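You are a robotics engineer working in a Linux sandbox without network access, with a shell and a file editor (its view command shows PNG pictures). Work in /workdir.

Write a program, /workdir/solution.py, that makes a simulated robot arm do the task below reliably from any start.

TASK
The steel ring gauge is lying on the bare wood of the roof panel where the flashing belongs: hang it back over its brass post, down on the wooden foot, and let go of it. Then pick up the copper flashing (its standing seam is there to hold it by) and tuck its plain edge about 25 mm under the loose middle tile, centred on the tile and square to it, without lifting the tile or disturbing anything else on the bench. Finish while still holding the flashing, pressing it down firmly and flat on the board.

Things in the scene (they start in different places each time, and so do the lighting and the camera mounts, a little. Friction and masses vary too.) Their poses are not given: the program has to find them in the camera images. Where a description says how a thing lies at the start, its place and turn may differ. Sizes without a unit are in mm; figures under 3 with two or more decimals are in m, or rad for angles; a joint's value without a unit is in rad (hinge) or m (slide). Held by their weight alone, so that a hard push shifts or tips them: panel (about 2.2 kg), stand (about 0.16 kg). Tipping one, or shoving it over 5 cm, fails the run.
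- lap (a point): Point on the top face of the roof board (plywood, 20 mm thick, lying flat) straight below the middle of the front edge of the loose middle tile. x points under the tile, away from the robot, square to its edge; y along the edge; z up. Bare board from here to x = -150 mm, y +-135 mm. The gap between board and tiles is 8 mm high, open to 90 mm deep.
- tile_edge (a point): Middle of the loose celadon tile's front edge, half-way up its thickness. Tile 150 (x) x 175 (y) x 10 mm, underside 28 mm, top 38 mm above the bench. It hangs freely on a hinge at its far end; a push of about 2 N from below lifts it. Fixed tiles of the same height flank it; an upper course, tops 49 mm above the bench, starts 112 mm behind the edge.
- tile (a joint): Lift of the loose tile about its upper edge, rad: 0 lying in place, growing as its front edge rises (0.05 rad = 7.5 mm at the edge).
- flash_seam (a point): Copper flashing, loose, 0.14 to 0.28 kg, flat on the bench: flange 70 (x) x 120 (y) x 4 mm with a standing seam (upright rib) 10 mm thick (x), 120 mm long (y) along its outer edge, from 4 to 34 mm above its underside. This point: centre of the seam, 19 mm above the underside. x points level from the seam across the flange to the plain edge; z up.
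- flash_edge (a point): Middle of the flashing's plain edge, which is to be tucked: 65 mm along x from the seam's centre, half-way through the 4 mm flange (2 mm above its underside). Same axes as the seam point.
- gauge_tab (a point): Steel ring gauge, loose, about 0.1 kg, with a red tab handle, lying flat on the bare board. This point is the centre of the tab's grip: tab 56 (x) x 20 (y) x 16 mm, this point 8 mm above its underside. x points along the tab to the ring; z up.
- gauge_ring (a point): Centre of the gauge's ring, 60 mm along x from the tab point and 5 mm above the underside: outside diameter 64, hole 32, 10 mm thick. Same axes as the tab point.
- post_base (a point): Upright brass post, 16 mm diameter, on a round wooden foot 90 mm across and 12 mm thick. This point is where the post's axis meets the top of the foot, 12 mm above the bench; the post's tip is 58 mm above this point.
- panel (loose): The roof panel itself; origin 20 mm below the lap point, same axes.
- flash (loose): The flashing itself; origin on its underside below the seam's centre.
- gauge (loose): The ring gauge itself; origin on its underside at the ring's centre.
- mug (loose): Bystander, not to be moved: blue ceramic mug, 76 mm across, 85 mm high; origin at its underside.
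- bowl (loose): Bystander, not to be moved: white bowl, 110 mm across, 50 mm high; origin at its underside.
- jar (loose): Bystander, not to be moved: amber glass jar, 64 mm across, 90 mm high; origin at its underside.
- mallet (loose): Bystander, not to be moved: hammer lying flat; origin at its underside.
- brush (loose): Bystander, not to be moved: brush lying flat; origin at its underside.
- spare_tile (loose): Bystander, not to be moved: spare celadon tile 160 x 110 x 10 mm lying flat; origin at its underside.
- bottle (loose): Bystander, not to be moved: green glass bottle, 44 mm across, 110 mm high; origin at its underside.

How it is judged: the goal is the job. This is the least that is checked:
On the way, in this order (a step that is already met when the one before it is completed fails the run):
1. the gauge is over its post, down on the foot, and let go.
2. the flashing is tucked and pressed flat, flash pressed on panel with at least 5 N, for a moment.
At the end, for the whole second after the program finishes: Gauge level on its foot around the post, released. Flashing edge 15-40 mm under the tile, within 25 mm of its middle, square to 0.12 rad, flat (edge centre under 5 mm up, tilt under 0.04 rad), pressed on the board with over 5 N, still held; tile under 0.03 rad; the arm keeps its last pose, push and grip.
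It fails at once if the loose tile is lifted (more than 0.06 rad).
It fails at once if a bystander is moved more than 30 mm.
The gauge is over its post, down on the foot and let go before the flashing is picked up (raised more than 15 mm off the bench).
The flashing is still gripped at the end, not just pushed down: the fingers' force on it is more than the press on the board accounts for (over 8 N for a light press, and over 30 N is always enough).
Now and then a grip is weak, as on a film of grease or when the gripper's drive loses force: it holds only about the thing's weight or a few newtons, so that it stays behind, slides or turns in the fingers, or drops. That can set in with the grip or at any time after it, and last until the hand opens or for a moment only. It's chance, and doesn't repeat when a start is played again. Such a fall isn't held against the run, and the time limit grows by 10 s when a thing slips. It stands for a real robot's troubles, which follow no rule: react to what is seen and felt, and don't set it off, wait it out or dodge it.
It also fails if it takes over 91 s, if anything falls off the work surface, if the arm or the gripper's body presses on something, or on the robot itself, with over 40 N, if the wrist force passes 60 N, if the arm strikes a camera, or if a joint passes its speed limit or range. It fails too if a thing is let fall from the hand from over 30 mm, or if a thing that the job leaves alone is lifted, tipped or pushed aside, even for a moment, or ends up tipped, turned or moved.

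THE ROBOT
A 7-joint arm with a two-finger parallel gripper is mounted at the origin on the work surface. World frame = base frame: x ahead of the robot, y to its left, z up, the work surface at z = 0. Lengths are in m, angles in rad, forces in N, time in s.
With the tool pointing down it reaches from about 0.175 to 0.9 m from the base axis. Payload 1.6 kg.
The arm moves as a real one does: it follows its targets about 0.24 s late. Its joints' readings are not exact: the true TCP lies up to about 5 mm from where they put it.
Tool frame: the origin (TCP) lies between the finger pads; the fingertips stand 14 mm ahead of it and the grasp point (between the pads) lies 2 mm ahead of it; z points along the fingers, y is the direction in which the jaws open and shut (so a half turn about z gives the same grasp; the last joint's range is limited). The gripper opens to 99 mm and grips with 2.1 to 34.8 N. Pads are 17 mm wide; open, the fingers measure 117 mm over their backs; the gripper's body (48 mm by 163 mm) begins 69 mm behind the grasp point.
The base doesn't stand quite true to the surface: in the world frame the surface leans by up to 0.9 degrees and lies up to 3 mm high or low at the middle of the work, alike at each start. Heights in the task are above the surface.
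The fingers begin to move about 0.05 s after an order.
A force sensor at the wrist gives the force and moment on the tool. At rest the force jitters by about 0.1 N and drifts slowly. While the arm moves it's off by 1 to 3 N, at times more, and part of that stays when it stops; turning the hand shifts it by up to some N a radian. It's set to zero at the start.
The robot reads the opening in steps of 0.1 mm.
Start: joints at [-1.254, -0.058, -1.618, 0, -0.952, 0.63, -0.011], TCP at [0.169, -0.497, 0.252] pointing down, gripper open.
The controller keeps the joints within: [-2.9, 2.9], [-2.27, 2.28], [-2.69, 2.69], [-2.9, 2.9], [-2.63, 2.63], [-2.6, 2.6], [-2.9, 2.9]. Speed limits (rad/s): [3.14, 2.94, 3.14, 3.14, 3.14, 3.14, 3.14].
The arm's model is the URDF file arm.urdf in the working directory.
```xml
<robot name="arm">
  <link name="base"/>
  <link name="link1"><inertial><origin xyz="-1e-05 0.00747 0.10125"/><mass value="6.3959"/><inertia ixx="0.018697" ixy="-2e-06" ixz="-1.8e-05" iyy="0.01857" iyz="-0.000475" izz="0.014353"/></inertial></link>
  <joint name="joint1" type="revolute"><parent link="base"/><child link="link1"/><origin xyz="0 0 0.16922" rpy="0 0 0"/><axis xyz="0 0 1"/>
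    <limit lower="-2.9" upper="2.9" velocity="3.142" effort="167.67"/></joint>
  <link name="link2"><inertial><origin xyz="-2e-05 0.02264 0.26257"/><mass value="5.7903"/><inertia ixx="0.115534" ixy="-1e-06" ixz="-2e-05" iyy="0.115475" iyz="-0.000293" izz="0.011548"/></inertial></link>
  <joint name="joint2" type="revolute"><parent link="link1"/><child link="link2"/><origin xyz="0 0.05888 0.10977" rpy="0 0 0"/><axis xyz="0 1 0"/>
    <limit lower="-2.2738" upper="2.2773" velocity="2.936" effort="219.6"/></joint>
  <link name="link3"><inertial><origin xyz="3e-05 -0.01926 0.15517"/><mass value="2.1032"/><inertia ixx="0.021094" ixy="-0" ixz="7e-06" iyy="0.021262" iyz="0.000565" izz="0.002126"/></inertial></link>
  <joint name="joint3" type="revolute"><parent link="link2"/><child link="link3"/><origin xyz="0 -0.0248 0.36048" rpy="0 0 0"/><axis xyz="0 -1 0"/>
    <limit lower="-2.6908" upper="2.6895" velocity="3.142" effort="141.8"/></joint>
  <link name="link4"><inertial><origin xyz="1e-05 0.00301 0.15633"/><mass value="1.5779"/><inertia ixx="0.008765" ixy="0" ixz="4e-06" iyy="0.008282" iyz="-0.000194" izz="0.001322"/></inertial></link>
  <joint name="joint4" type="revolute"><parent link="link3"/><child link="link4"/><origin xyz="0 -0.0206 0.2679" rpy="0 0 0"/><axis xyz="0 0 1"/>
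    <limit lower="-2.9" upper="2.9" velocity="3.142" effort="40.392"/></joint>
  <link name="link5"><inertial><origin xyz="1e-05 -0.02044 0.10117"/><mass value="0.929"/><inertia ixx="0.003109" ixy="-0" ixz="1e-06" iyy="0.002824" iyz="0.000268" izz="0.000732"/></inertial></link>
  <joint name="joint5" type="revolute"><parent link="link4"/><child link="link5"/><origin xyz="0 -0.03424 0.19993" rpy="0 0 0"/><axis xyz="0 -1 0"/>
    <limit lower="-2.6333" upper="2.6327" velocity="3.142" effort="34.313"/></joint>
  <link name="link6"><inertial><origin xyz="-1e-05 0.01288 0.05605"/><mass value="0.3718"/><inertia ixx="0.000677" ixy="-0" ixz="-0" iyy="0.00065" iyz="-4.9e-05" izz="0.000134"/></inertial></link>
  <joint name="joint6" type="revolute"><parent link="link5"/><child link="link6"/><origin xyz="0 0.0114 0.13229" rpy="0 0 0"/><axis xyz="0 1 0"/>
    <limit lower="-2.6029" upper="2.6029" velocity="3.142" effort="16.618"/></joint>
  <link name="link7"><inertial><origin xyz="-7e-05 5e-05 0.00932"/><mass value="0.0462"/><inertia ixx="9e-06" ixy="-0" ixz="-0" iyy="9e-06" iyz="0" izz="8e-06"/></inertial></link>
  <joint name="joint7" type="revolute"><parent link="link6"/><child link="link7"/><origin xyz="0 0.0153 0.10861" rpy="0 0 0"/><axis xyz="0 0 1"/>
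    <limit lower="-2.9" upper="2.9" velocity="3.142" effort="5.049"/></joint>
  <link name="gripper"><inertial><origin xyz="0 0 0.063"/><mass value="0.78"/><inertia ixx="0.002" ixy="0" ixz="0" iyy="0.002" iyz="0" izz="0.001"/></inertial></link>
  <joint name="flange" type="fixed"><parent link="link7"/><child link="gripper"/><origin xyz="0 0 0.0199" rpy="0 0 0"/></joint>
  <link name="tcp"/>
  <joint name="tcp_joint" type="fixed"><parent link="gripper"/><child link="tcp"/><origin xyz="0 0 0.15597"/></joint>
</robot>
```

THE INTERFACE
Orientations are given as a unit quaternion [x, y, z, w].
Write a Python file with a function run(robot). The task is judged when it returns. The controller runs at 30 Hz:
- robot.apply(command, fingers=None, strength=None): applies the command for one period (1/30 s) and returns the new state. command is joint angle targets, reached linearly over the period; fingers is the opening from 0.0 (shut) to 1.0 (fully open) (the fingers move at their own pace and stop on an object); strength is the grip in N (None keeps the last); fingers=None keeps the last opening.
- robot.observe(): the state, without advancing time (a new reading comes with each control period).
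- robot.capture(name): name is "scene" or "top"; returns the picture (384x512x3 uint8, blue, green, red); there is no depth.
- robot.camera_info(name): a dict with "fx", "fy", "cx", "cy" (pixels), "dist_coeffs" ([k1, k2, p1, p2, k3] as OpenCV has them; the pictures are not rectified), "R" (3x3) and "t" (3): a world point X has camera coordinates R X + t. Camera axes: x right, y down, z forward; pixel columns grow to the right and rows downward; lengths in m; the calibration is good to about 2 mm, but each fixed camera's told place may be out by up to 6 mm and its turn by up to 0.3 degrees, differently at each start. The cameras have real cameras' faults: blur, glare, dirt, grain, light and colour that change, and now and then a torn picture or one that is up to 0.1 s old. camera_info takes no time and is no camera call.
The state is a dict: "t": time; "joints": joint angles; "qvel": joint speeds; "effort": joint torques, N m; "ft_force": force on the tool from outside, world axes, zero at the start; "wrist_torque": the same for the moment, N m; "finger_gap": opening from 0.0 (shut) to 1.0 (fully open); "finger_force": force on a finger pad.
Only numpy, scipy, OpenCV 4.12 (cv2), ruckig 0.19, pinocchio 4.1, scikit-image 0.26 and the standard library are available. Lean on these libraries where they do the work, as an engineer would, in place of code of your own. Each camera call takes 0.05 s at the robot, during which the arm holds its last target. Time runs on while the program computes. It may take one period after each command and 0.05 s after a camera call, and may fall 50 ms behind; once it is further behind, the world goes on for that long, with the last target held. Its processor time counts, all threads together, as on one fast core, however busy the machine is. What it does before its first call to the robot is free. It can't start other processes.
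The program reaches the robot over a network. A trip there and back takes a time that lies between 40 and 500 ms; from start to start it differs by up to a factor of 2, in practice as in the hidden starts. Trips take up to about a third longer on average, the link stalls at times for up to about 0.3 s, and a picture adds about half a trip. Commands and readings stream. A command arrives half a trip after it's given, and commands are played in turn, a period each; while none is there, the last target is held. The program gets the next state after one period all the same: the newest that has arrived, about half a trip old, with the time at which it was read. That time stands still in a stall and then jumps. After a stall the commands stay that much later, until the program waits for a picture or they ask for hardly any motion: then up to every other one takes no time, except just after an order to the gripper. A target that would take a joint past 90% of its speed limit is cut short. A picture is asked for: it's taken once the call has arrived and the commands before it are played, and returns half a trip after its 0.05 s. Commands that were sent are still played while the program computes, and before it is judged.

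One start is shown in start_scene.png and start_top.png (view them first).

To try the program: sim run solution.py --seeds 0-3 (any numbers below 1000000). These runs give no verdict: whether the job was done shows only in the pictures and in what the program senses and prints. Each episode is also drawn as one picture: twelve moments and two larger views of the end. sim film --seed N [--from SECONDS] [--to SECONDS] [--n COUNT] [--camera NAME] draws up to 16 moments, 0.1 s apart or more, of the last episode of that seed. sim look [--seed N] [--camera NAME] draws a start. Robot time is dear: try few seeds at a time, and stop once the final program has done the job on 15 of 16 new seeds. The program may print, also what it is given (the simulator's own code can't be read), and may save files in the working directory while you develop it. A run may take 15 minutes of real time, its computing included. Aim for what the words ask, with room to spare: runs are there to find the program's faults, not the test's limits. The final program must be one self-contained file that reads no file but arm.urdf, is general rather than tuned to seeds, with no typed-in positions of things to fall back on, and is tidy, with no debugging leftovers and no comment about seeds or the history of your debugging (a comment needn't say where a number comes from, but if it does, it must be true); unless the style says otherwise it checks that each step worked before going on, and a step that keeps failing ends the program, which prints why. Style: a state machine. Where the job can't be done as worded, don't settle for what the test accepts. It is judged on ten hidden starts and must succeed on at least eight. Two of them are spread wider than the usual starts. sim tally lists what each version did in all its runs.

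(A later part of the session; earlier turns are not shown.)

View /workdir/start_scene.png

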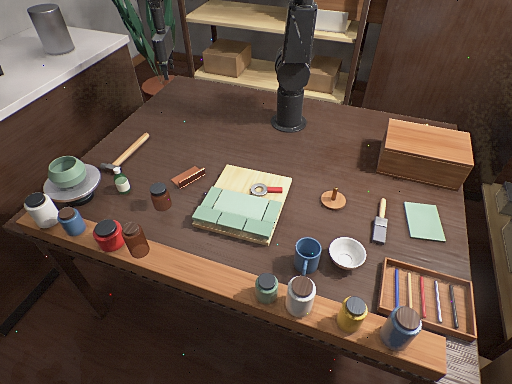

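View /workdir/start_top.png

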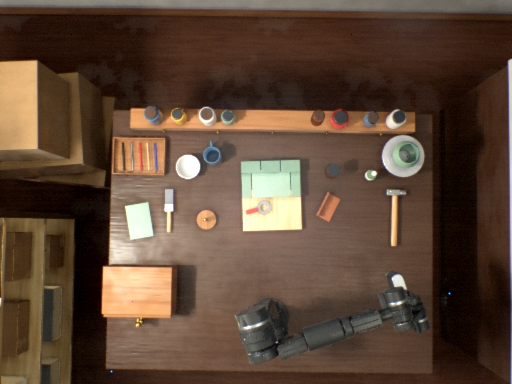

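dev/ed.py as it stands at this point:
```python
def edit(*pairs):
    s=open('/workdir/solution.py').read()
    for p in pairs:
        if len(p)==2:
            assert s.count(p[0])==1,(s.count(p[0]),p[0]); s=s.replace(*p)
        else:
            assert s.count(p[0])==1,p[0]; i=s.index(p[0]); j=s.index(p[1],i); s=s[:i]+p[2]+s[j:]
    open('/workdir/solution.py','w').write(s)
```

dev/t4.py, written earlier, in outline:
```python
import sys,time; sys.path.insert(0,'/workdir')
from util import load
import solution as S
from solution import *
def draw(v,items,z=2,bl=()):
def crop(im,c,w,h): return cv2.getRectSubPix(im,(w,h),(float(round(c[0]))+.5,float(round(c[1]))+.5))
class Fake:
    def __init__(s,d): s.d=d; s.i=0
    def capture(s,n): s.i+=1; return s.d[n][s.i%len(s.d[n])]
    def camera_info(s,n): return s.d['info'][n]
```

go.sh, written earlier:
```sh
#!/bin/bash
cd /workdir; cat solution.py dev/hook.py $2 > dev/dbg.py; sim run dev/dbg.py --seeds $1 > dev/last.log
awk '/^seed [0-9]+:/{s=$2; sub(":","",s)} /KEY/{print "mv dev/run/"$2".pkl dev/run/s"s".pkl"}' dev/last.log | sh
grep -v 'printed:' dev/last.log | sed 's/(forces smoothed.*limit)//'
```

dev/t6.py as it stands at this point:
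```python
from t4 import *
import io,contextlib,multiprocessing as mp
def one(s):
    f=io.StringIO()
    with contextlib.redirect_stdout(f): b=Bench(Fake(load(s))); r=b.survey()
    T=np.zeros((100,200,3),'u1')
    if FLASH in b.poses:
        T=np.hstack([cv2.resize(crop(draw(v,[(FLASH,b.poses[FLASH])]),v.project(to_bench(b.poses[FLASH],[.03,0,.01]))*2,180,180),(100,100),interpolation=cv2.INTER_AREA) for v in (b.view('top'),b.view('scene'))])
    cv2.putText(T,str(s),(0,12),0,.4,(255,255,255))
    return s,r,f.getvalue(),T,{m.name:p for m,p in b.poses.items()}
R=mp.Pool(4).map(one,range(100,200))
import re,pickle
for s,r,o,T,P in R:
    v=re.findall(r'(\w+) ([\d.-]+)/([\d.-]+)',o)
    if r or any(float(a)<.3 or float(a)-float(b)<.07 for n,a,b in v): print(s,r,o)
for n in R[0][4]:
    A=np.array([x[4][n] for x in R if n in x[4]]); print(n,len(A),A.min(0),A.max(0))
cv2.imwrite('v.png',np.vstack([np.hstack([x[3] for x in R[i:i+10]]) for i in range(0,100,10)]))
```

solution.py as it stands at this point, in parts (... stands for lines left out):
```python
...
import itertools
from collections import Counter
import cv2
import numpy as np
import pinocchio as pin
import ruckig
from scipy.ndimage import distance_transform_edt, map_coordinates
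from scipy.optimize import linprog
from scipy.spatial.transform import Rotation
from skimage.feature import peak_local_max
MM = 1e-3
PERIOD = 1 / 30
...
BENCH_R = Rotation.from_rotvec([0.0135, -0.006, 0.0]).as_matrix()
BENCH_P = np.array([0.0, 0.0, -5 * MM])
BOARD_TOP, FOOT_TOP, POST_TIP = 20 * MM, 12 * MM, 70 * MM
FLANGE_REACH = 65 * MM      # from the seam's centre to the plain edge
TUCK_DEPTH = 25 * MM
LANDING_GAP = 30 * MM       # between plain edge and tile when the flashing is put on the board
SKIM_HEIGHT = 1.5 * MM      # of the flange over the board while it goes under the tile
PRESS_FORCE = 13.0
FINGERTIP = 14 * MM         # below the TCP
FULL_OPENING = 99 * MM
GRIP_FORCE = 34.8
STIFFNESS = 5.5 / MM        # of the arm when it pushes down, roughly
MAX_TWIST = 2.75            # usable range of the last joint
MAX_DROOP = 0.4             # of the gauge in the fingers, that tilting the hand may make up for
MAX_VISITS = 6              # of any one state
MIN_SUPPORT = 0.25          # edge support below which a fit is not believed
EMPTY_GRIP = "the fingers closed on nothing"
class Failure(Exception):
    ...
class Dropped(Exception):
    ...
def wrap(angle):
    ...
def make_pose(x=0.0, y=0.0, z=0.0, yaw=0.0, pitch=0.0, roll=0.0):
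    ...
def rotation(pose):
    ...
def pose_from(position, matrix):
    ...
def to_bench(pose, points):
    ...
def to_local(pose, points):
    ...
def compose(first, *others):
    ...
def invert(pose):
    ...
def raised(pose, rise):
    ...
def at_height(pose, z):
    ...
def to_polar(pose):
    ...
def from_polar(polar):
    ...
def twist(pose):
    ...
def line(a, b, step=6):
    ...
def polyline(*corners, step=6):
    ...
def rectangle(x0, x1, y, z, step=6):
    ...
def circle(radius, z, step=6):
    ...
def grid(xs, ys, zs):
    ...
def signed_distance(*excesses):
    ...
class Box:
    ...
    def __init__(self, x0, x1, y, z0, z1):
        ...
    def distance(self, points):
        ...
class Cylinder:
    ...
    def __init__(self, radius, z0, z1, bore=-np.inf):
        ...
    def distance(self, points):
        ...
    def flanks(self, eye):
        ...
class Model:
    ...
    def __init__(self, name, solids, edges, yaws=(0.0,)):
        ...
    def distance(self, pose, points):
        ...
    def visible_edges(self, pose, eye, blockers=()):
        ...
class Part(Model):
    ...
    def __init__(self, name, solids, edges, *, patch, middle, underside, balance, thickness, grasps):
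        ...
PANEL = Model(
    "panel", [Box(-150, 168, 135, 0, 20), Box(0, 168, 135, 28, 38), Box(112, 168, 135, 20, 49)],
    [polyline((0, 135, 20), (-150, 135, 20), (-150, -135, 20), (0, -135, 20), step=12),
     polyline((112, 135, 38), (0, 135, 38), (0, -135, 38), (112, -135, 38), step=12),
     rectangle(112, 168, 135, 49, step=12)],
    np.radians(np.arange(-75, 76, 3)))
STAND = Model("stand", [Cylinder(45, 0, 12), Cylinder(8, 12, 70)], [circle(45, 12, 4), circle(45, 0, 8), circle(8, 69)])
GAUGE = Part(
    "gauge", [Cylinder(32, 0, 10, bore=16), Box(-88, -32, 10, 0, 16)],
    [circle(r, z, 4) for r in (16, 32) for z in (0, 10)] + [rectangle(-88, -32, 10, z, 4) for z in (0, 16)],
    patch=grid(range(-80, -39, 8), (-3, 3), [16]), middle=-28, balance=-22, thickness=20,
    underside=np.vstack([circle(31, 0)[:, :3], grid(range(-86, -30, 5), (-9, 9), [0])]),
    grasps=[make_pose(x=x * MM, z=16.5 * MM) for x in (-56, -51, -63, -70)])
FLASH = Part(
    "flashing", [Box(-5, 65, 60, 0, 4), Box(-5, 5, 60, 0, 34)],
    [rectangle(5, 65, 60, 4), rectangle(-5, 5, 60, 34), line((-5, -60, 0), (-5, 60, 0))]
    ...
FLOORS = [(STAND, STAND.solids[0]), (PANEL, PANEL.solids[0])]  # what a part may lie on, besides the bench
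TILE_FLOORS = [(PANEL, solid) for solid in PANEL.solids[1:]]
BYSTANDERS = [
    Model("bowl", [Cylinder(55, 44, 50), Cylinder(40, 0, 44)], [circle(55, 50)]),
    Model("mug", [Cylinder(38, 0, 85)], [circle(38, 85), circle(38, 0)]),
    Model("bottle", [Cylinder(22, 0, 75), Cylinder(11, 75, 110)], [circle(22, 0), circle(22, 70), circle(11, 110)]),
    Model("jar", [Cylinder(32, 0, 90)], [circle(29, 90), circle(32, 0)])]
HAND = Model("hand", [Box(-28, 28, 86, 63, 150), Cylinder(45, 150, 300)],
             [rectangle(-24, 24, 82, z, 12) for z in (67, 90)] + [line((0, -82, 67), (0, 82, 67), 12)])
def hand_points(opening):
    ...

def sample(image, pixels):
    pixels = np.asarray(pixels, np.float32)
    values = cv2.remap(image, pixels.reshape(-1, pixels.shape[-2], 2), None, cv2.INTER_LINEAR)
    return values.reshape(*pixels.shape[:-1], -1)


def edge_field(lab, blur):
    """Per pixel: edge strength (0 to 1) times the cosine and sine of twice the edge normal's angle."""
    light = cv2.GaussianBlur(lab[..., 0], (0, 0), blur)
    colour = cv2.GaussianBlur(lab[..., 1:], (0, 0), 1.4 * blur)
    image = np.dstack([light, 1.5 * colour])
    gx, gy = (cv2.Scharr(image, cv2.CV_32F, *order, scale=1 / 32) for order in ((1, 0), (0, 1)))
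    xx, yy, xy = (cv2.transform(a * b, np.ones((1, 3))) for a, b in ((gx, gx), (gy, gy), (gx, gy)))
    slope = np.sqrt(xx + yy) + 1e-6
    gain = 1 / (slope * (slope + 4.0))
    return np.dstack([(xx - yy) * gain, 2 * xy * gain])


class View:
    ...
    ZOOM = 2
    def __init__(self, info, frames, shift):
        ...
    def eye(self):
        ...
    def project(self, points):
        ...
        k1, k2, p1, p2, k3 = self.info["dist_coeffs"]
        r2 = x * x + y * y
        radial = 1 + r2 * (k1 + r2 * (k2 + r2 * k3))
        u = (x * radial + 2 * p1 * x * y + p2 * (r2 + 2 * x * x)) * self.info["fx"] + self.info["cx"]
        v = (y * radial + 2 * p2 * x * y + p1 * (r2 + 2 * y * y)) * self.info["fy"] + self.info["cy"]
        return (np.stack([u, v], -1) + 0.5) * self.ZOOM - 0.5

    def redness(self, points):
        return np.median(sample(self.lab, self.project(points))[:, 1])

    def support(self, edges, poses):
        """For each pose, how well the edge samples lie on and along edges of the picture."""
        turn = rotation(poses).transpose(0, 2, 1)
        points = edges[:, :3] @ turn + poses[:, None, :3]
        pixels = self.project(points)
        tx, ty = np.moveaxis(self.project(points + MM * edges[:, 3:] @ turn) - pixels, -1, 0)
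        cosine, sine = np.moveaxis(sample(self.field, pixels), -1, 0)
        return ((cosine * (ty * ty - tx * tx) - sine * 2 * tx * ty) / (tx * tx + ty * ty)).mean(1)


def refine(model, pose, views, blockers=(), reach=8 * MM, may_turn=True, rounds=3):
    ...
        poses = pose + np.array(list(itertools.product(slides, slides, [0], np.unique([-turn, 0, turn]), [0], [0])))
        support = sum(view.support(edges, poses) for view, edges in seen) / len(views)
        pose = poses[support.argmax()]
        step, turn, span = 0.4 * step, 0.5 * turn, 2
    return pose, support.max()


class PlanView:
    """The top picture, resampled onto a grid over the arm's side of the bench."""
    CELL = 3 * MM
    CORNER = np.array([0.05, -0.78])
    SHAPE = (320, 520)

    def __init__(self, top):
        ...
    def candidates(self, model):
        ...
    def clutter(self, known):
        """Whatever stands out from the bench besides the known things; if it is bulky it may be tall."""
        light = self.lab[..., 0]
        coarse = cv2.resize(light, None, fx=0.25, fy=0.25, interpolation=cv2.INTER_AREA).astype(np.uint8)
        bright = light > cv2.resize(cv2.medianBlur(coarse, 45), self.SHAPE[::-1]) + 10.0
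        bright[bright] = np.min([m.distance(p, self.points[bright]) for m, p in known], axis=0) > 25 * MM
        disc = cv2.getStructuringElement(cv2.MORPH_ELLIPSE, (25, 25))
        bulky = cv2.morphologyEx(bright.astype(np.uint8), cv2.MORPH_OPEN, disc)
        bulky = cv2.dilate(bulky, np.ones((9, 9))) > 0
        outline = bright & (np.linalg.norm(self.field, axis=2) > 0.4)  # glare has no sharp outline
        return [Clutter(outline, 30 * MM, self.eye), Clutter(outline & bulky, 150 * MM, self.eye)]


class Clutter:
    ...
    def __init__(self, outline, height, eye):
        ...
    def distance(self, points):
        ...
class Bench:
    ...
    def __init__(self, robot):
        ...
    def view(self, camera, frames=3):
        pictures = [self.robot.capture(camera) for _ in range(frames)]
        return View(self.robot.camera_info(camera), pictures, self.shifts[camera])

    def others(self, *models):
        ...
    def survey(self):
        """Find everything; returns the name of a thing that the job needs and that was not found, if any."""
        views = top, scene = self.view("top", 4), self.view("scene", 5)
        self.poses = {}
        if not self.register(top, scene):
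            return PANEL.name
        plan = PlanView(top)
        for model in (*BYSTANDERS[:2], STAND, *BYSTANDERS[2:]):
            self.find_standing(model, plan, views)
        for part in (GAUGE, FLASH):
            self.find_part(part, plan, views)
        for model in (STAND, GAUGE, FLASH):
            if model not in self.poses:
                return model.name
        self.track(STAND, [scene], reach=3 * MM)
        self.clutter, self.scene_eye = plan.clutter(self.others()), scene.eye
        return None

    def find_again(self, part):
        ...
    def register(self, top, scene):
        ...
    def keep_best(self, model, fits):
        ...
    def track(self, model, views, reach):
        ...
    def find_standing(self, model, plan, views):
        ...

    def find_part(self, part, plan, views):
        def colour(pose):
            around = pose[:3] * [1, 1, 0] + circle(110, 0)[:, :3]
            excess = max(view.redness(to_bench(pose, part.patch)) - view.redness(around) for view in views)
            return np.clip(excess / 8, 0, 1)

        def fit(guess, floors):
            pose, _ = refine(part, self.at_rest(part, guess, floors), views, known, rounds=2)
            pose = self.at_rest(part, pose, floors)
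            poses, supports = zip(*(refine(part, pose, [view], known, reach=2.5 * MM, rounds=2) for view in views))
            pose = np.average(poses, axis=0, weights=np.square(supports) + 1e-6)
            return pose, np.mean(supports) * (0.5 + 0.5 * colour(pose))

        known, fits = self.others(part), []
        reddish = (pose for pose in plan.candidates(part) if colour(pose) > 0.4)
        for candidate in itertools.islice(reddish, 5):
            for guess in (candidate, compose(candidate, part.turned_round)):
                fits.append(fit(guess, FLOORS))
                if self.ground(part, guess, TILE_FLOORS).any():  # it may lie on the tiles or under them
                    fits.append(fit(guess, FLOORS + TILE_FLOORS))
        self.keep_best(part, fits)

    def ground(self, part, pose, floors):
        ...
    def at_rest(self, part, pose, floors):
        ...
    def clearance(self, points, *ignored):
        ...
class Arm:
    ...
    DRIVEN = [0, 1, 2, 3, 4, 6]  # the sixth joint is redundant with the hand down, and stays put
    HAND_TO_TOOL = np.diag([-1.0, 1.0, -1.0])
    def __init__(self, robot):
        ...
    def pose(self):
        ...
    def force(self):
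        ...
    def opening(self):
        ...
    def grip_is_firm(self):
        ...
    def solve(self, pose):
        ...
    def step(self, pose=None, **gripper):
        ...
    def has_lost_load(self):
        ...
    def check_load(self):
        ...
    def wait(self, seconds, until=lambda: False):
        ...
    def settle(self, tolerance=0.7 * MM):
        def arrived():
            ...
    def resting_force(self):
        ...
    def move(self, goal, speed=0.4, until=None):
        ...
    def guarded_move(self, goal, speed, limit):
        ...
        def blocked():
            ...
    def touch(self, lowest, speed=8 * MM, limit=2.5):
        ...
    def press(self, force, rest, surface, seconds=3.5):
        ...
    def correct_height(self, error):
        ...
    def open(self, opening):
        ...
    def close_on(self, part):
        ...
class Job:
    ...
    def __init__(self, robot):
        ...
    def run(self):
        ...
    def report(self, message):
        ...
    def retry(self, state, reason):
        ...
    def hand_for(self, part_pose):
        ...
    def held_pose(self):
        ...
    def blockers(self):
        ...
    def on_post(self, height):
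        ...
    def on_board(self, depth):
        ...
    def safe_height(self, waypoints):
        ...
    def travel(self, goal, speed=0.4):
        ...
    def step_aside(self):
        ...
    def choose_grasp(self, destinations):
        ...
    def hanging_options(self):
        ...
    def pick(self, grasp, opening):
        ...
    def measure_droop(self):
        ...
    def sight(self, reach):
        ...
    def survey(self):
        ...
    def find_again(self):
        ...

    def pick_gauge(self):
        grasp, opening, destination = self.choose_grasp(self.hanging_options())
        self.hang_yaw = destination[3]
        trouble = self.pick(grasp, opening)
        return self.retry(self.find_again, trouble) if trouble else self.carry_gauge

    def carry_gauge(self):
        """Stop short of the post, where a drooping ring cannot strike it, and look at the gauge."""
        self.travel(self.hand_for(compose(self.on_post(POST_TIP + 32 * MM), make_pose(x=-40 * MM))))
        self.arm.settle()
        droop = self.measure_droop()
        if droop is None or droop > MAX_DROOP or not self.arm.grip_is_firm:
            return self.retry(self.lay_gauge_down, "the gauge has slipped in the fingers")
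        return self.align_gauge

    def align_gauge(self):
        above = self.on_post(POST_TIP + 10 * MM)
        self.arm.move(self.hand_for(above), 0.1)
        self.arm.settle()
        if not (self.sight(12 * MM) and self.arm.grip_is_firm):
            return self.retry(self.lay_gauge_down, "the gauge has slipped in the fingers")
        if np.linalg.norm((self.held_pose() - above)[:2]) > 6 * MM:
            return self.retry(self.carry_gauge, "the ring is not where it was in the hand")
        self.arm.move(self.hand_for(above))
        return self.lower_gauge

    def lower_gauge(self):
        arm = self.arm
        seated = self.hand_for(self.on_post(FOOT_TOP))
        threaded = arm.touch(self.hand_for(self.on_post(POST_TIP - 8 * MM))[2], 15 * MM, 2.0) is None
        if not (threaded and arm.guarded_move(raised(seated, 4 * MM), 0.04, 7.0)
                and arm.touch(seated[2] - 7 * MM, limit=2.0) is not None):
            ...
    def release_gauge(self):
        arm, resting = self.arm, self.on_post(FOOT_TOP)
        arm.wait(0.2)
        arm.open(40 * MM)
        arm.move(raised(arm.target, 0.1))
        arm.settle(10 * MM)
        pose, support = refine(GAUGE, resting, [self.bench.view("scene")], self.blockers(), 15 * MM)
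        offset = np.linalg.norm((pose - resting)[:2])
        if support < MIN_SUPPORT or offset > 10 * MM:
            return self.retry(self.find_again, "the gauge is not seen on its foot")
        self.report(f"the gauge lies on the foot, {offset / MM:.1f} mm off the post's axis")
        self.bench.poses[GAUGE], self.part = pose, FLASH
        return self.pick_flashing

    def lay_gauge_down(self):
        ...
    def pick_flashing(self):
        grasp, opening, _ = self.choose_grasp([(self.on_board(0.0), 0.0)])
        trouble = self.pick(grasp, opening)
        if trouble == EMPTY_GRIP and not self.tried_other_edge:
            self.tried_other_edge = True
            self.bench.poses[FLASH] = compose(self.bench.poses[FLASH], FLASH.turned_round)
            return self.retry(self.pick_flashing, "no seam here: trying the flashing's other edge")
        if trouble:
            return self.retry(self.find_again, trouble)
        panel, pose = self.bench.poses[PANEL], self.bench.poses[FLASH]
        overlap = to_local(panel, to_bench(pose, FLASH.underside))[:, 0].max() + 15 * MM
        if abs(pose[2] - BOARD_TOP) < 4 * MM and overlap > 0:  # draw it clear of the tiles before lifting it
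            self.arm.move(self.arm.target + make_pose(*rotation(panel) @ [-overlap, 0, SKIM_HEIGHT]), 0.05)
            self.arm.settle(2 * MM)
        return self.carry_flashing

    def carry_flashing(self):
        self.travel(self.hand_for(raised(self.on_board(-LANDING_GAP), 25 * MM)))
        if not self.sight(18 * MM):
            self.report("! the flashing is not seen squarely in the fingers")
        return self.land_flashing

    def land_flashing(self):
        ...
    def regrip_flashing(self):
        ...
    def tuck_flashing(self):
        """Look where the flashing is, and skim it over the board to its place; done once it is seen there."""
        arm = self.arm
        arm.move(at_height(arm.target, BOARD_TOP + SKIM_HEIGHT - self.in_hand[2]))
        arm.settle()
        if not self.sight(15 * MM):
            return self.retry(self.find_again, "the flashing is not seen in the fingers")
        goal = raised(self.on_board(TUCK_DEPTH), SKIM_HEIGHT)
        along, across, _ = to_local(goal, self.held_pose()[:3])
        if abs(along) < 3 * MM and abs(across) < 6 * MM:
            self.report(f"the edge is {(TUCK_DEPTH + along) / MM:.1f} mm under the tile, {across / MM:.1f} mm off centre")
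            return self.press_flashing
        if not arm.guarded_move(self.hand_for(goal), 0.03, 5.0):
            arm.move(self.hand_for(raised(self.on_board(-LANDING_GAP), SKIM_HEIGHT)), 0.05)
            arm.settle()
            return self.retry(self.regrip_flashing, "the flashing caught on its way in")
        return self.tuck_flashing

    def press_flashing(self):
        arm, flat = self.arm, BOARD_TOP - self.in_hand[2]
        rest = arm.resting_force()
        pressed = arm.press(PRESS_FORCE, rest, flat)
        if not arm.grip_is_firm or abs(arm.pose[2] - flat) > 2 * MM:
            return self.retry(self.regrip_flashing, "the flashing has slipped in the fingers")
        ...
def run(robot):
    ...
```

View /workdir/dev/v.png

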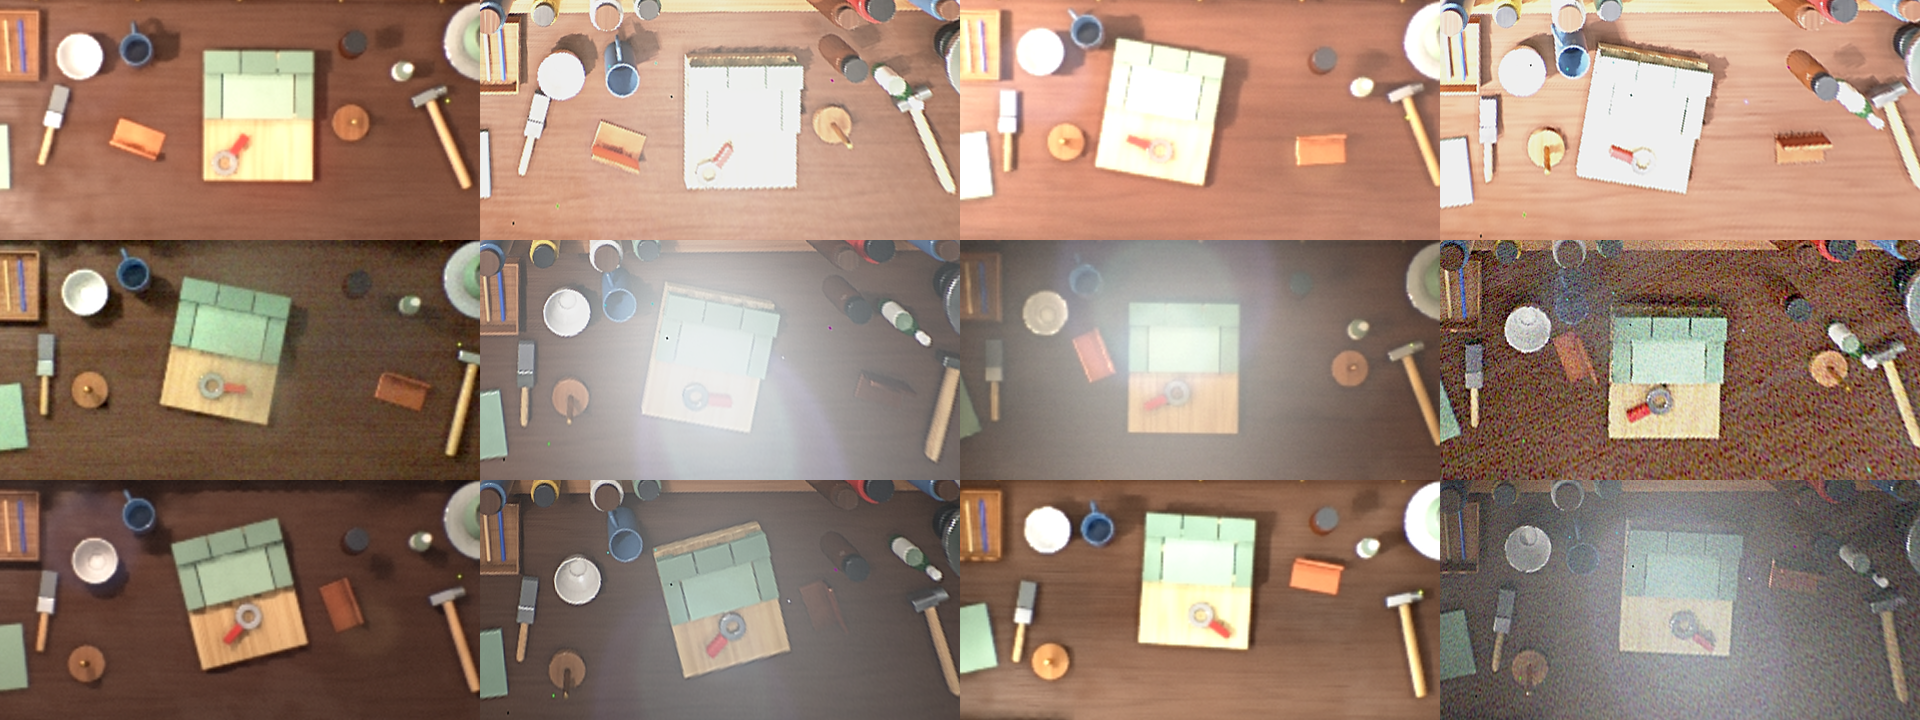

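```bash
cd /workdir/dev; python3 - <<'E'
from ed import edit
edit(
('''    gain = 1 / (slope * (slope + 4.0))
''','''    # Strength is relative to the grain round about, so that edges count under glare as well.
    grain = local_median(np.minimum(30 * slope, 255), 15) / 30
    gain = 1 / (slope * (slope + 0.6 + 2.5 * grain))
'''),
('''def edge_field(''','''def local_median(image, size):
    """Median of an image with values up to 255, over windows of `size` blocks of 6 pixels."""
    coarse = np.ascontiguousarray(image[3::6, 3::6], np.uint8)
    return cv2.resize(cv2.medianBlur(coarse, size).astype(np.float32), image.shape[::-1])


def edge_field('''),
('        coarse = cv2.resize(light','        bright[bright]','''        bright = light > local_median(light, 31) + 10.0
'''),
('    def redness(','    def support','''    def warmth(self, points):
        """How red and how orange the picture is at the points; overexposure turns the one into the other."""
        _, red, yellow = np.median(sample(self.lab, self.project(points)), axis=0)
        return np.array([red, (red + yellow) / 2])

'''),
('max(view.redness(to_bench(pose, part.patch)) - view.redness(around) for view in views)','np.max([view.warmth(to_bench(pose, part.patch)) - view.warmth(around) for view in views])'),
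('(*BYSTANDERS[:2], STAND, *BYSTANDERS[2:])','(STAND, *BYSTANDERS)'),
)
E
sed -i "s/if r or any(float(a)<.3 or float(a)-float(b)<.07 for n,a,b in v)/if r or any((float(a)<.33 or float(a)-float(b)<.07) and n!='jar' for n,a,b in v)/" t6.py; cat >> t6.py <<'E'
print([(x[0],x[4]['jar'][:2]) if 'jar' in x[4] else x[0] for x in R if 'jar' not in x[4] or x[4]['jar'][1]>-.2])
E
OMP_NUM_THREADS=1 python3 t6.py
```

View /workdir/dev/v.png

```text
127 None  stan 0.68/0.32 bowl 0.83/0.33 mug 0.56/0.32 bott 0.56/0.26 jar 0.48/0.20 gaug 0.55/0.26 flas 0.44/0.41 stan 0.63/0.00
128 None  stan 0.48/0.30 bowl 0.66/0.21 mug 0.38/0.21 bott 0.39/0.25 jar 0.22/0.19 gaug 0.38/0.18 flas 0.39/0.37 stan 0.24/0.00
130 None  stan 0.63/0.30 bowl 0.76/0.22 mug 0.55/0.30 bott 0.49/0.26 jar 0.40/0.28 gaug 0.49/0.22 flas 0.48/0.43 stan 0.56/0.00
133 None  stan 0.56/0.26 bowl 0.68/0.22 mug 0.39/0.26 bott 0.46/0.24 jar 0.32/0.24 gaug 0.48/0.24 flas 0.48/0.43 stan 0.42/0.00
141 None  stan 0.62/0.30 bowl 0.75/0.21 mug 0.59/0.30 bott 0.47/0.30 jar 0.52/0.23 gaug 0.58/0.27 flas 0.53/0.49 stan 0.54/0.00
146 panel 
169 None  stan 0.43/0.22 bowl 0.62/0.25 mug 0.34/0.25 bott 0.43/0.25 jar 0.35/0.19 gaug 0.43/0.16 flas 0.40/0.35 stan 0.28/0.00
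184 None  stan 0.29/0.16 bowl 0.57/0.12 mug 0.34/0.13 bott 0.33/0.13 jar 0.16/0.11 gaug 0.38/0.21 flas 0.30/0.21 stan 0.22/0.00
190 None  stan 0.53/0.24 bowl 0.67/0.20 mug 0.43/0.25 bott 0.44/0.27 jar 0.37/0.22 gaug 0.46/0.20 flas 0.39/0.30 stan 0.30/0.00
194 None  stan 0.50/0.22 bowl 0.59/0.15 mug 0.18/0.16 bott 0.40/0.21 jar 0.19/0.13 gaug 0.37/0.17 flas 0.33/0.28 stan 0.31/0.00
198 None  stan 0.56/0.21 bowl 0.64/0.24 mug 0.40/0.24 bott 0.45/0.22 jar 0.33/0.22 gaug 0.51/0.23 flas 0.39/0.37 stan 0.51/0.00
panel 99 [ 0.484 -0.146  0.    -0.296  0.     0.   ] [0.625 0.127 0.    0.295 0.    0.   ]
stand 99 [ 0.335 -0.478  0.     0.     0.     0.   ] [0.65  0.474 0.    0.    0.    0.   ]
bowl 99 [0.563 0.258 0.    0.    0.    0.   ] [0.765 0.42  0.    0.    0.    0.   ]
mug 98 [0.646 0.127 0.    0.    0.    0.   ] [0.761 0.306 0.    0.    0.    0.   ]
bottle 99 [ 0.615 -0.46   0.     0.     0.     0.   ] [ 0.718 -0.359  0.     0.     0.     0.   ]
jar 93 [ 0.643 -0.38   0.     0.     0.     0.   ] [ 0.79  -0.192  0.     0.     0.     0.   ]
gauge 99 [ 0.41  -0.203  0.02   0.033  0.     0.   ] [0.58  0.162 0.02  6.185 0.    0.   ]
flashing 99 [ 0.341 -0.446  0.    -3.027  0.     0.   ] [0.64  0.513 0.02  6.152 0.    0.   ]
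[128, 144, 146, 149, 160, 184, (187, array([ 0.79 , -0.192])), 194]
```

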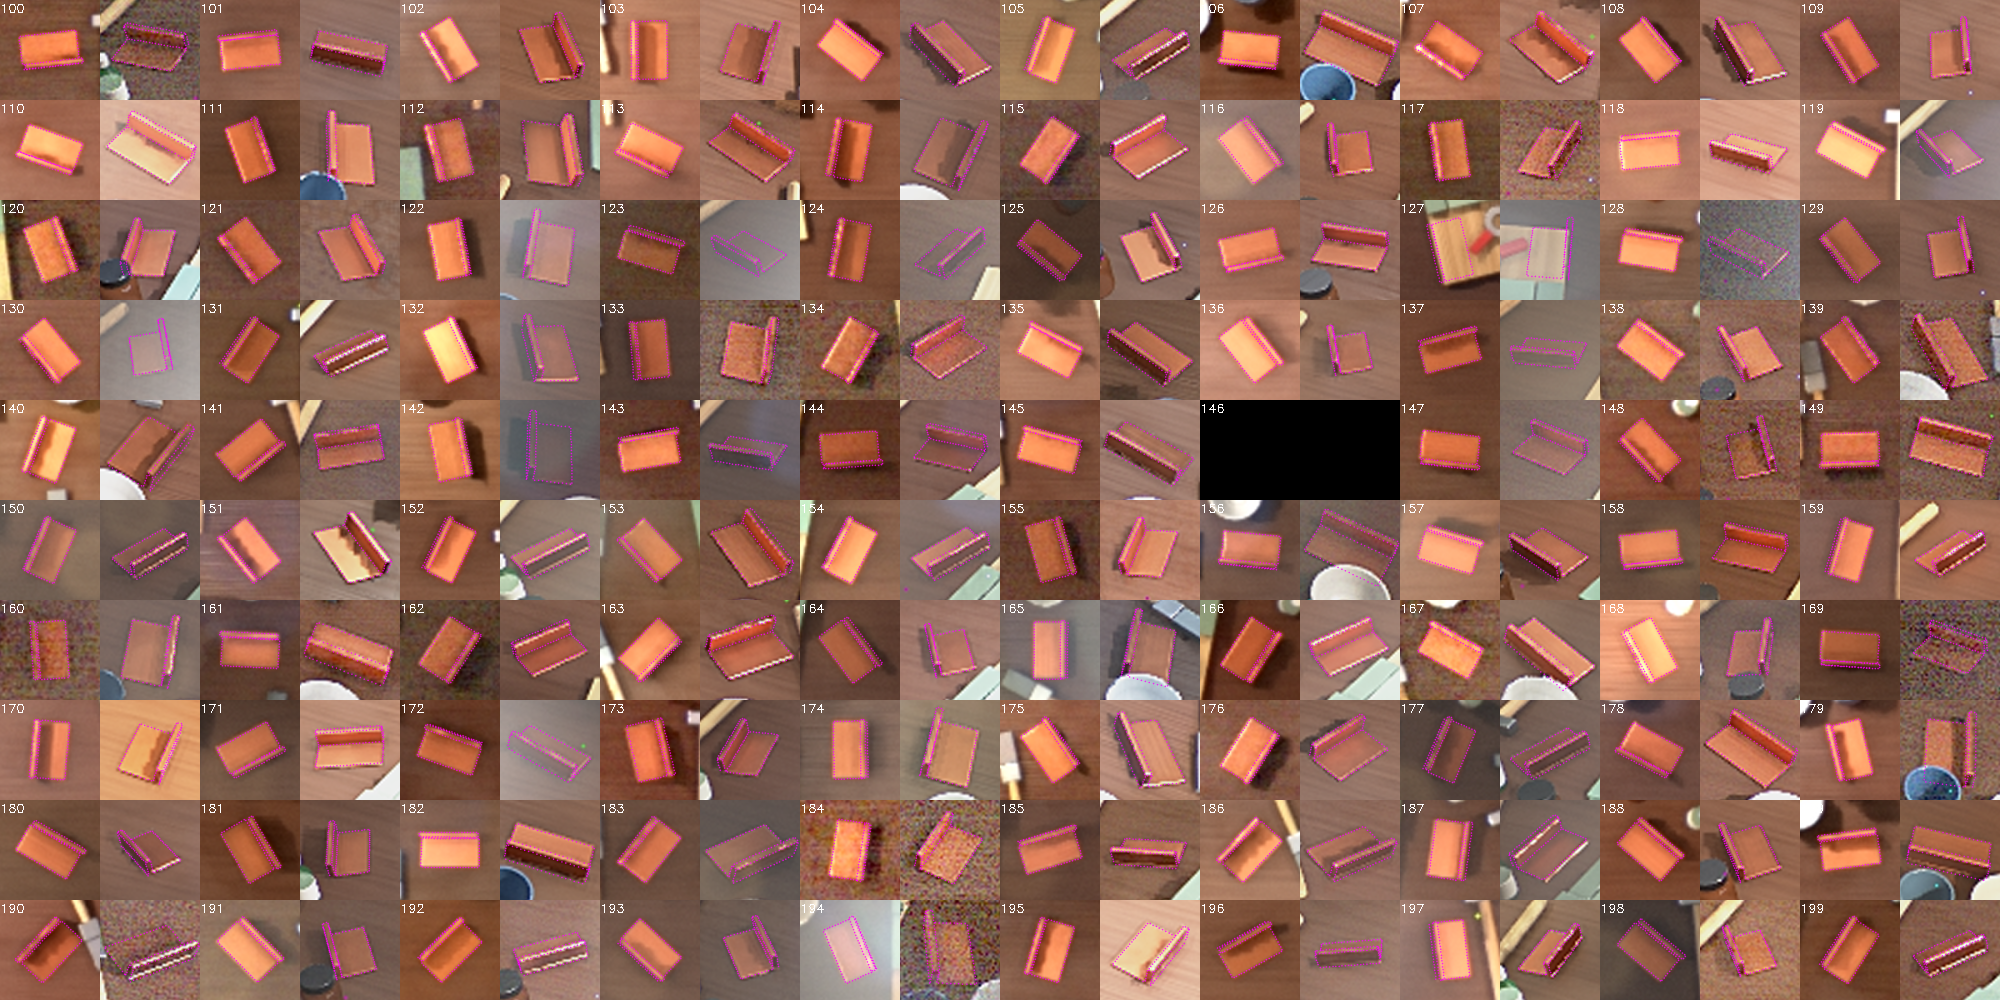

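```bash
cd /workdir/dev; python3 - <<'E'
from ed import edit
edit(
('np.minimum(30 * slope, 255), 15) / 30','np.minimum(160 * slope, 255), 15) / 160'),
('    def warmth(','    def support','''    def warmth(self, points, percentile=50):
        """How red and how orange the picture is at the points; overexposure turns the one into the other."""
        _, red, yellow = sample(self.lab, self.project(points)).T
        return np.percentile([red, (red + yellow) / 2], percentile, axis=1)

'''),
('        def colour(pose):','        def fit(guess',''),
('(0.5 + 0.5 * colour(pose))','(0.5 + 0.5 * colour_match(part, pose, views))'),
('if colour(pose) > 0.4','if colour_match(part, pose, views) > 0.4'),
('''class PlanView:''','''def colour_match(part, pose, views):
    """From 0 to 1: whether the part's patch is warmer in colour than most of what surrounds the part."""
    around = to_bench(pose, circle(80, 0)[:, :3] + [part.middle, 0, 0])
    excess = np.max([view.warmth(to_bench(pose, part.patch)) - view.warmth(around, 70) for view in views])
    return np.clip(excess / 8, 0, 1)


class PlanView:'''),
('''for _ in range(frames)]
''','''for _ in range(frames)]
        if grain_of(pictures) > 8.0:
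            pictures += [self.robot.capture(camera) for _ in range(frames)]
'''),
('''def local_median(''','''def grain_of(frames):
    """Noise in grey levels, from the finest detail of the differences between frames."""
    changes = np.diff(np.array(frames)[:, ::8].astype(np.float32), axis=0)
    return np.abs(changes[:, :, 2:] - changes[:, :, :-2]).mean() / 1.6


def local_median('''),
('if support < MIN_SUPPORT or offset > 10 * MM:','if support < MIN_SUPPORT or offset > 10 * MM:'),
)
E
OMP_NUM_THREADS=1 python3 t6.py; OMP_NUM_THREADS=1 python3 t4.py; python3 -c "
from t4 import *
print([[round(float(grain_of(load(s)[n])),1) for n in ('top','scene')] for s in range(16)])"
cat > inj.py <<'E'

_PLAN={'86399171':('carry_gauge',1.6,'drop'),'21462029':('carry_flashing',1.9,'drop'),'14219198':('carry_gauge',1.0,'weak'),'02366919':('carry_gauge',1.5,'blip'),'94083671':('press_flashing',.6,'weak'),
'78655572':('lower_gauge',2.,'weak'),'34385197':('carry_flashing',.8,'weak'),'65996806':('align_gauge',2.5,'drop')}
class WRAP:
    def __init__(s,r):
        s.r=r; s.plan=_PLAN['%08d'%(abs(r.camera_info('top')['t'][0])*1e12%1e8)]; s.n=0; s.over=False
    def __getattr__(s,k): return getattr(s.r,k)
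    def apply(s,q,fingers=None,strength=None):
        st,dt,kind=s.plan; t0=[t for t,m in _D['ev'] if m==st]
        if t0 and not s.over and s.r.observe()['t']>t0[0]+dt:
            s.n+=1
            if s.n==1: _D['ev'].append((s.r.observe()['t'],'INJECT '+kind))
            if fingers: s.over=True
            elif kind=='drop':
                fingers=.3 if s.n<8 else 0.; s.over=s.n>=8
            elif kind=='weak': strength=2.1
            else:
                strength=2.1 if s.n<4 else 34.8; s.over=s.n>=4
        return s.r.apply(q,fingers=fingers,strength=strength)
E
./go.sh 0-2 dev/inj.py
```

```text
127 None  stan 0.67/0.31 bowl 0.83/0.33 mug 0.56/0.31 bott 0.56/0.25 jar 0.48/0.20 gaug 0.56/0.26 flas 0.41/0.35 stan 0.63/0.00
128 None  stan 0.50/0.30 bowl 0.69/0.22 mug 0.39/0.22 bott 0.40/0.25 jar 0.22/0.19 gaug 0.40/0.19 flas 0.40/0.38 stan 0.30/0.00
130 None  stan 0.63/0.30 bowl 0.76/0.21 mug 0.55/0.29 bott 0.49/0.26 jar 0.39/0.28 gaug 0.50/0.21 flas 0.48/0.43 stan 0.55/0.00
132 None  stan 0.72/0.28 bowl 0.80/0.26 mug 0.57/0.31 bott 0.58/0.27 jar 0.46/0.19 gaug 0.57/0.24 flas 0.57/0.50 stan 0.67/0.00
141 None  stan 0.62/0.30 bowl 0.76/0.21 mug 0.60/0.30 bott 0.47/0.30 jar 0.52/0.23 gaug 0.58/0.27 flas 0.53/0.49 stan 0.54/0.00
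146 None  stan 0.59/0.28 bowl 0.62/0.23 mug 0.50/0.27 bott 0.44/0.30 jar 0.47/0.18 gaug 0.41/0.28 flas 0.47/0.43 stan 0.49/0.00
194 None  stan 0.60/0.23 bowl 0.69/0.17 mug 0.21/0.18 bott 0.46/0.22 jar 0.22/0.14 gaug 0.42/0.20 flas 0.37/0.30 stan 0.50/0.00
198 None  stan 0.58/0.21 bowl 0.65/0.25 mug 0.45/0.25 bott 0.47/0.23 jar 0.35/0.23 gaug 0.51/0.24 flas 0.41/0.38 stan 0.57/0.00
panel 100 [ 0.484 -0.146  0.    -0.296  0.     0.   ] [0.625 0.127 0.    0.295 0.    0.   ]
stand 100 [ 0.335 -0.478  0.     0.     0.     0.   ] [0.65  0.474 0.    0.    0.    0.   ]
bowl 100 [0.563 0.258 0.    0.    0.    0.   ] [0.765 0.42  0.    0.    0.    0.   ]
mug 99 [0.646 0.127 0.    0.    0.    0.   ] [0.761 0.306 0.    0.    0.    0.   ]
bottle 100 [ 0.615 -0.46   0.     0.     0.     0.   ] [ 0.718 -0.359  0.     0.     0.     0.   ]
jar 96 [ 0.643 -0.38   0.     0.     0.     0.   ] [ 0.79  -0.192  0.     0.     0.     0.   ]
gauge 100 [ 0.41  -0.203  0.02   0.033  0.     0.   ] [0.58  0.162 0.02  6.185 0.    0.   ]
flashing 100 [ 0.341 -0.445  0.    -3.027  0.     0.   ] [0.64  0.513 0.    6.152 0.    0.   ]
[128, 144, 184, (187, array([ 0.79 , -0.192])), 194]
 stan 0.63/0.27 bowl 0.76/0.23 mug 0.53/0.27 bott 0.49/0.28 jar 0.41/0.16 gaug 0.52/0.24 flas 0.56/0.41 stan 0.52/0.00 | 0 None 1.89 [ 0.512 -0.334 -1.636]
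 stan 0.69/0.26 bowl 0.74/0.35 mug 0.53/0.30 bott 0.54/0.27 jar 0.42/0.25 gaug 0.58/0.27 flas 0.61/0.42 stan 0.69/0.00 | 1 None 1.89 [ 0.549 -0.308  0.164]
 stan 0.66/0.30 bowl 0.68/0.29 mug 0.55/0.27 bott 0.47/0.30 jar 0.34/0.20 gaug 0.51/0.23 flas 0.51/0.37 stan 0.66/0.00 | 2 None 1.85 [0.592 0.306 2.029]
 stan 0.64/0.31 bowl 0.76/0.26 mug 0.61/0.33 bott 0.49/0.31 jar 0.45/0.15 gaug 0.58/0.23 flas 0.62/0.42 stan 0.63/0.00 | 3 None 1.93 [ 0.5 -0.2 -1.8]
 stan 0.60/0.26 bowl 0.69/0.29 mug 0.54/0.34 bott 0.53/0.29 jar 0.47/0.23 gaug 0.59/0.22 flas 0.56/0.39 stan 0.54/0.00 | 4 None 1.82 [0.553 0.454 4.941]
 stan 0.60/0.26 bowl 0.73/0.27 mug 0.52/0.30 bott 0.48/0.25 jar 0.48/0.20 gaug 0.55/0.23 flas 0.55/0.37 stan 0.46/0.00 | 5 None 1.72 [ 0.503  0.373 -0.295]
 stan 0.64/0.23 bowl 0.71/0.26 mug 0.50/0.24 bott 0.42/0.22 jar 0.37/0.15 gaug 0.54/0.20 flas 0.51/0.38 stan 0.63/0.00 | 6 None 1.95 [ 0.454 -0.184 -1.898]
 stan 0.68/0.34 bowl 0.77/0.32 mug 0.61/0.34 bott 0.53/0.33 jar 0.56/0.19 gaug 0.52/0.26 flas 0.56/0.40 stan 0.61/0.00 | 7 None 1.93 [0.568 0.315 2.094]
 stan 0.66/0.35 bowl 0.77/0.28 mug 0.59/0.36 bott 0.54/0.32 jar 0.47/0.28 gaug 0.53/0.25 flas 0.57/0.38 stan 0.64/0.00 | 8 None 1.87 [ 0.445 -0.401 -0.654]
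 stan 0.66/0.24 bowl 0.69/0.23 mug 0.59/0.28 bott 0.43/0.26 jar 0.35/0.16 gaug 0.52/0.24 flas 0.58/0.44 stan 0.69/0.00 | 9 None 1.92 [ 0.391 -0.424  1.08 ]
 stan 0.72/0.29 bowl 0.78/0.23 mug 0.58/0.30 bott 0.49/0.28 jar 0.44/0.21 gaug 0.55/0.28 flas 0.54/0.40 stan 0.69/0.00 | 10 None 1.91 [ 0.61  -0.336 -2.356]
 stan 0.65/0.23 bowl 0.66/0.20 mug 0.51/0.35 bott 0.51/0.30 jar 0.52/0.23 gaug 0.54/0.24 flas 0.60/0.41 stan 0.70/0.00 | 11 None 1.78 [ 0.426 -0.381 -0.295]
 stan 0.64/0.30 bowl 0.74/0.25 mug 0.56/0.27 bott 0.47/0.28 jar 0.40/0.16 gaug 0.55/0.29 flas 0.59/0.49 stan 0.63/0.00 | 12 None 1.81 [ 0.557 -0.312  0.818]
 stan 0.58/0.30 bowl 0.74/0.28 mug 0.52/0.28 bott 0.50/0.25 jar 0.50/0.16 gaug 0.54/0.25 flas 0.62/0.44 stan 0.59/0.00 | 13 None 1.78 [0.573 0.258 1.08 ]
 stan 0.66/0.26 bowl 0.73/0.26 mug 0.53/0.30 bott 0.49/0.27 jar 0.48/0.19 gaug 0.55/0.21 flas 0.39/0.32 stan 0.56/0.00 | 14 None 1.75 [ 0.597 -0.387  2.094]
 stan 0.72/0.32 bowl 0.77/0.27 mug 0.60/0.35 bott 0.56/0.31 jar 0.54/0.23 gaug 0.61/0.26 flas 0.54/0.44 stan 0.67/0.00 | 15 None 1.84 [0.362 0.342 0.196]
[[1.5, 20.1], [1.6, 1.2], [5.2, 1.1], [2.1, 1.2], [1.7, 1.2], [1.3, 14.4], [6.6, 8.9], [1.6, 1.1], [2.3, 1.0], [9.4, 3.4], [2.3, 3.1], [1.8, 1.2], [2.3, 1.0], [4.9, 3.5], [2.2, 15.6], [1.9, 1.1]]
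seed 0: ran (80.62 s, 3.83 s of it while the program computed)
  peaks : {'wrist_N': 15.09, 'joint_speed': 0.57}
    KEY 86399171 height_error 0.2
    0.0 survey | 0.0 pick_gauge | 14.2 carry_gauge | 15.9 INJECT drop | 16.7 ! the gauge has left the fingers | 16.7 find_again | 20.8 pick_gauge | 31.8 carry_gauge | 34.5 align_gauge | 40.1 lower_gauge | 44.6 release_gauge | 46.3 the gauge lies on the foot, 8.6 mm off the post's axis | 46.3 pick_flashing | 54.3 carry_flashing | 57.6 land_flashing | 61.9 tuck_flashing | 66.8 tuck_flashing | 66.9 the edge is 23.5 mm under the tile, -1.1 mm off centre | 66.9 press_flashing | 71.8 ! the flashing has slipped in the fingers | 71.8 regrip_flashing | 73.6 tuck_flashing | 74.2 the edge is 24.8 mm under the tile, -0.2 mm off centre | 74.2 press_flashing | 78.9 done: pressing with 13.7 N, gripping with 34.8 N
    g(-2.1,-1.0)0.27/0.33 g(1.0,1.0)0.36 g(-7.9,3.5)0.52 f(-1.1,7.9)0.44 f(-3.6,-1.9)0.45 f(-1.4,-0.6)0.37 f(1.4,0.4)0.37 
seed 1: ran (62.53 s, 3.64 s of it while the program computed)
  peaks : {'wrist_N': 18.33, 'joint_speed': 0.55}
    KEY 21462029 height_error 0.4
    0.0 survey | 0.0 pick_gauge | 12.7 carry_gauge | 15.7 align_gauge | 19.8 lower_gauge | 24.5 release_gauge | 26.1 the gauge lies on the foot, 8.6 mm off the post's axis | 26.1 pick_flashing | 33.2 carry_flashing | 35.1 INJECT drop | 35.4 land_flashing | 36.5 ! the flashing has left the fingers | 36.5 find_again | 40.3 pick_flashing | 48.9 carry_flashing | 49.9 land_flashing | 53.4 tuck_flashing | 57.3 tuck_flashing | 57.3 the edge is 24.0 mm under the tile, 0.9 mm off centre | 57.3 press_flashing | 61.1 done: pressing with 13.4 N, gripping with 34.7 N
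    g(3.6,1.1)0.25/0.35 g(-2.5,-0.4)0.44 g(8.5,1.0)0.62 f(19.5,9.0)0.45 f(4.4,2.5)0.53 f(1.0,-1.5)0.55 f(-0.9,0.6)0.51 
seed 2: ran (70.85 s, 3.5 s of it while the program computed)
  peaks : {'wrist_N': 17.02, 'joint_speed': 0.57}
    KEY 14219198 height_error 0.3
    0.0 survey | 0.0 pick_gauge | 13.2 carry_gauge | 14.2 INJECT weak | 16.3 ! the gauge has slipped in the fingers | 16.3 lay_gauge_down | 22.7 find_again | 26.3 pick_gauge | 34.8 carry_gauge | 37.0 align_gauge | 41.1 lower_gauge | 45.6 release_gauge | 47.3 the gauge lies on the foot, 3.8 mm off the post's axis | 47.3 pick_flashing | 54.3 carry_flashing | 58.0 land_flashing | 61.5 tuck_flashing | 65.6 tuck_flashing | 65.7 the edge is 23.8 mm under the tile, -0.8 mm off centre | 65.7 press_flashing | 69.4 done: pressing with 13.2 N, gripping with 34.7 N
    g(16.6,11.4)0.01/0.18 g(2.5,10.4)0.29/0.58 g(1.5,-0.4)0.56 g(-2.9,-2.5)0.61 f(7.5,10.6)0.54 f(-0.4,2.7)0.56 f(-1.0,-0.6)0.41 
seed 0 drawn, picture: /workdir/pics/film_28_0.png
seed 1 drawn, picture: /workdir/pics/film_28_1.png
seed 2 drawn, picture: /workdir/pics/film_28_2.png
3 run
```

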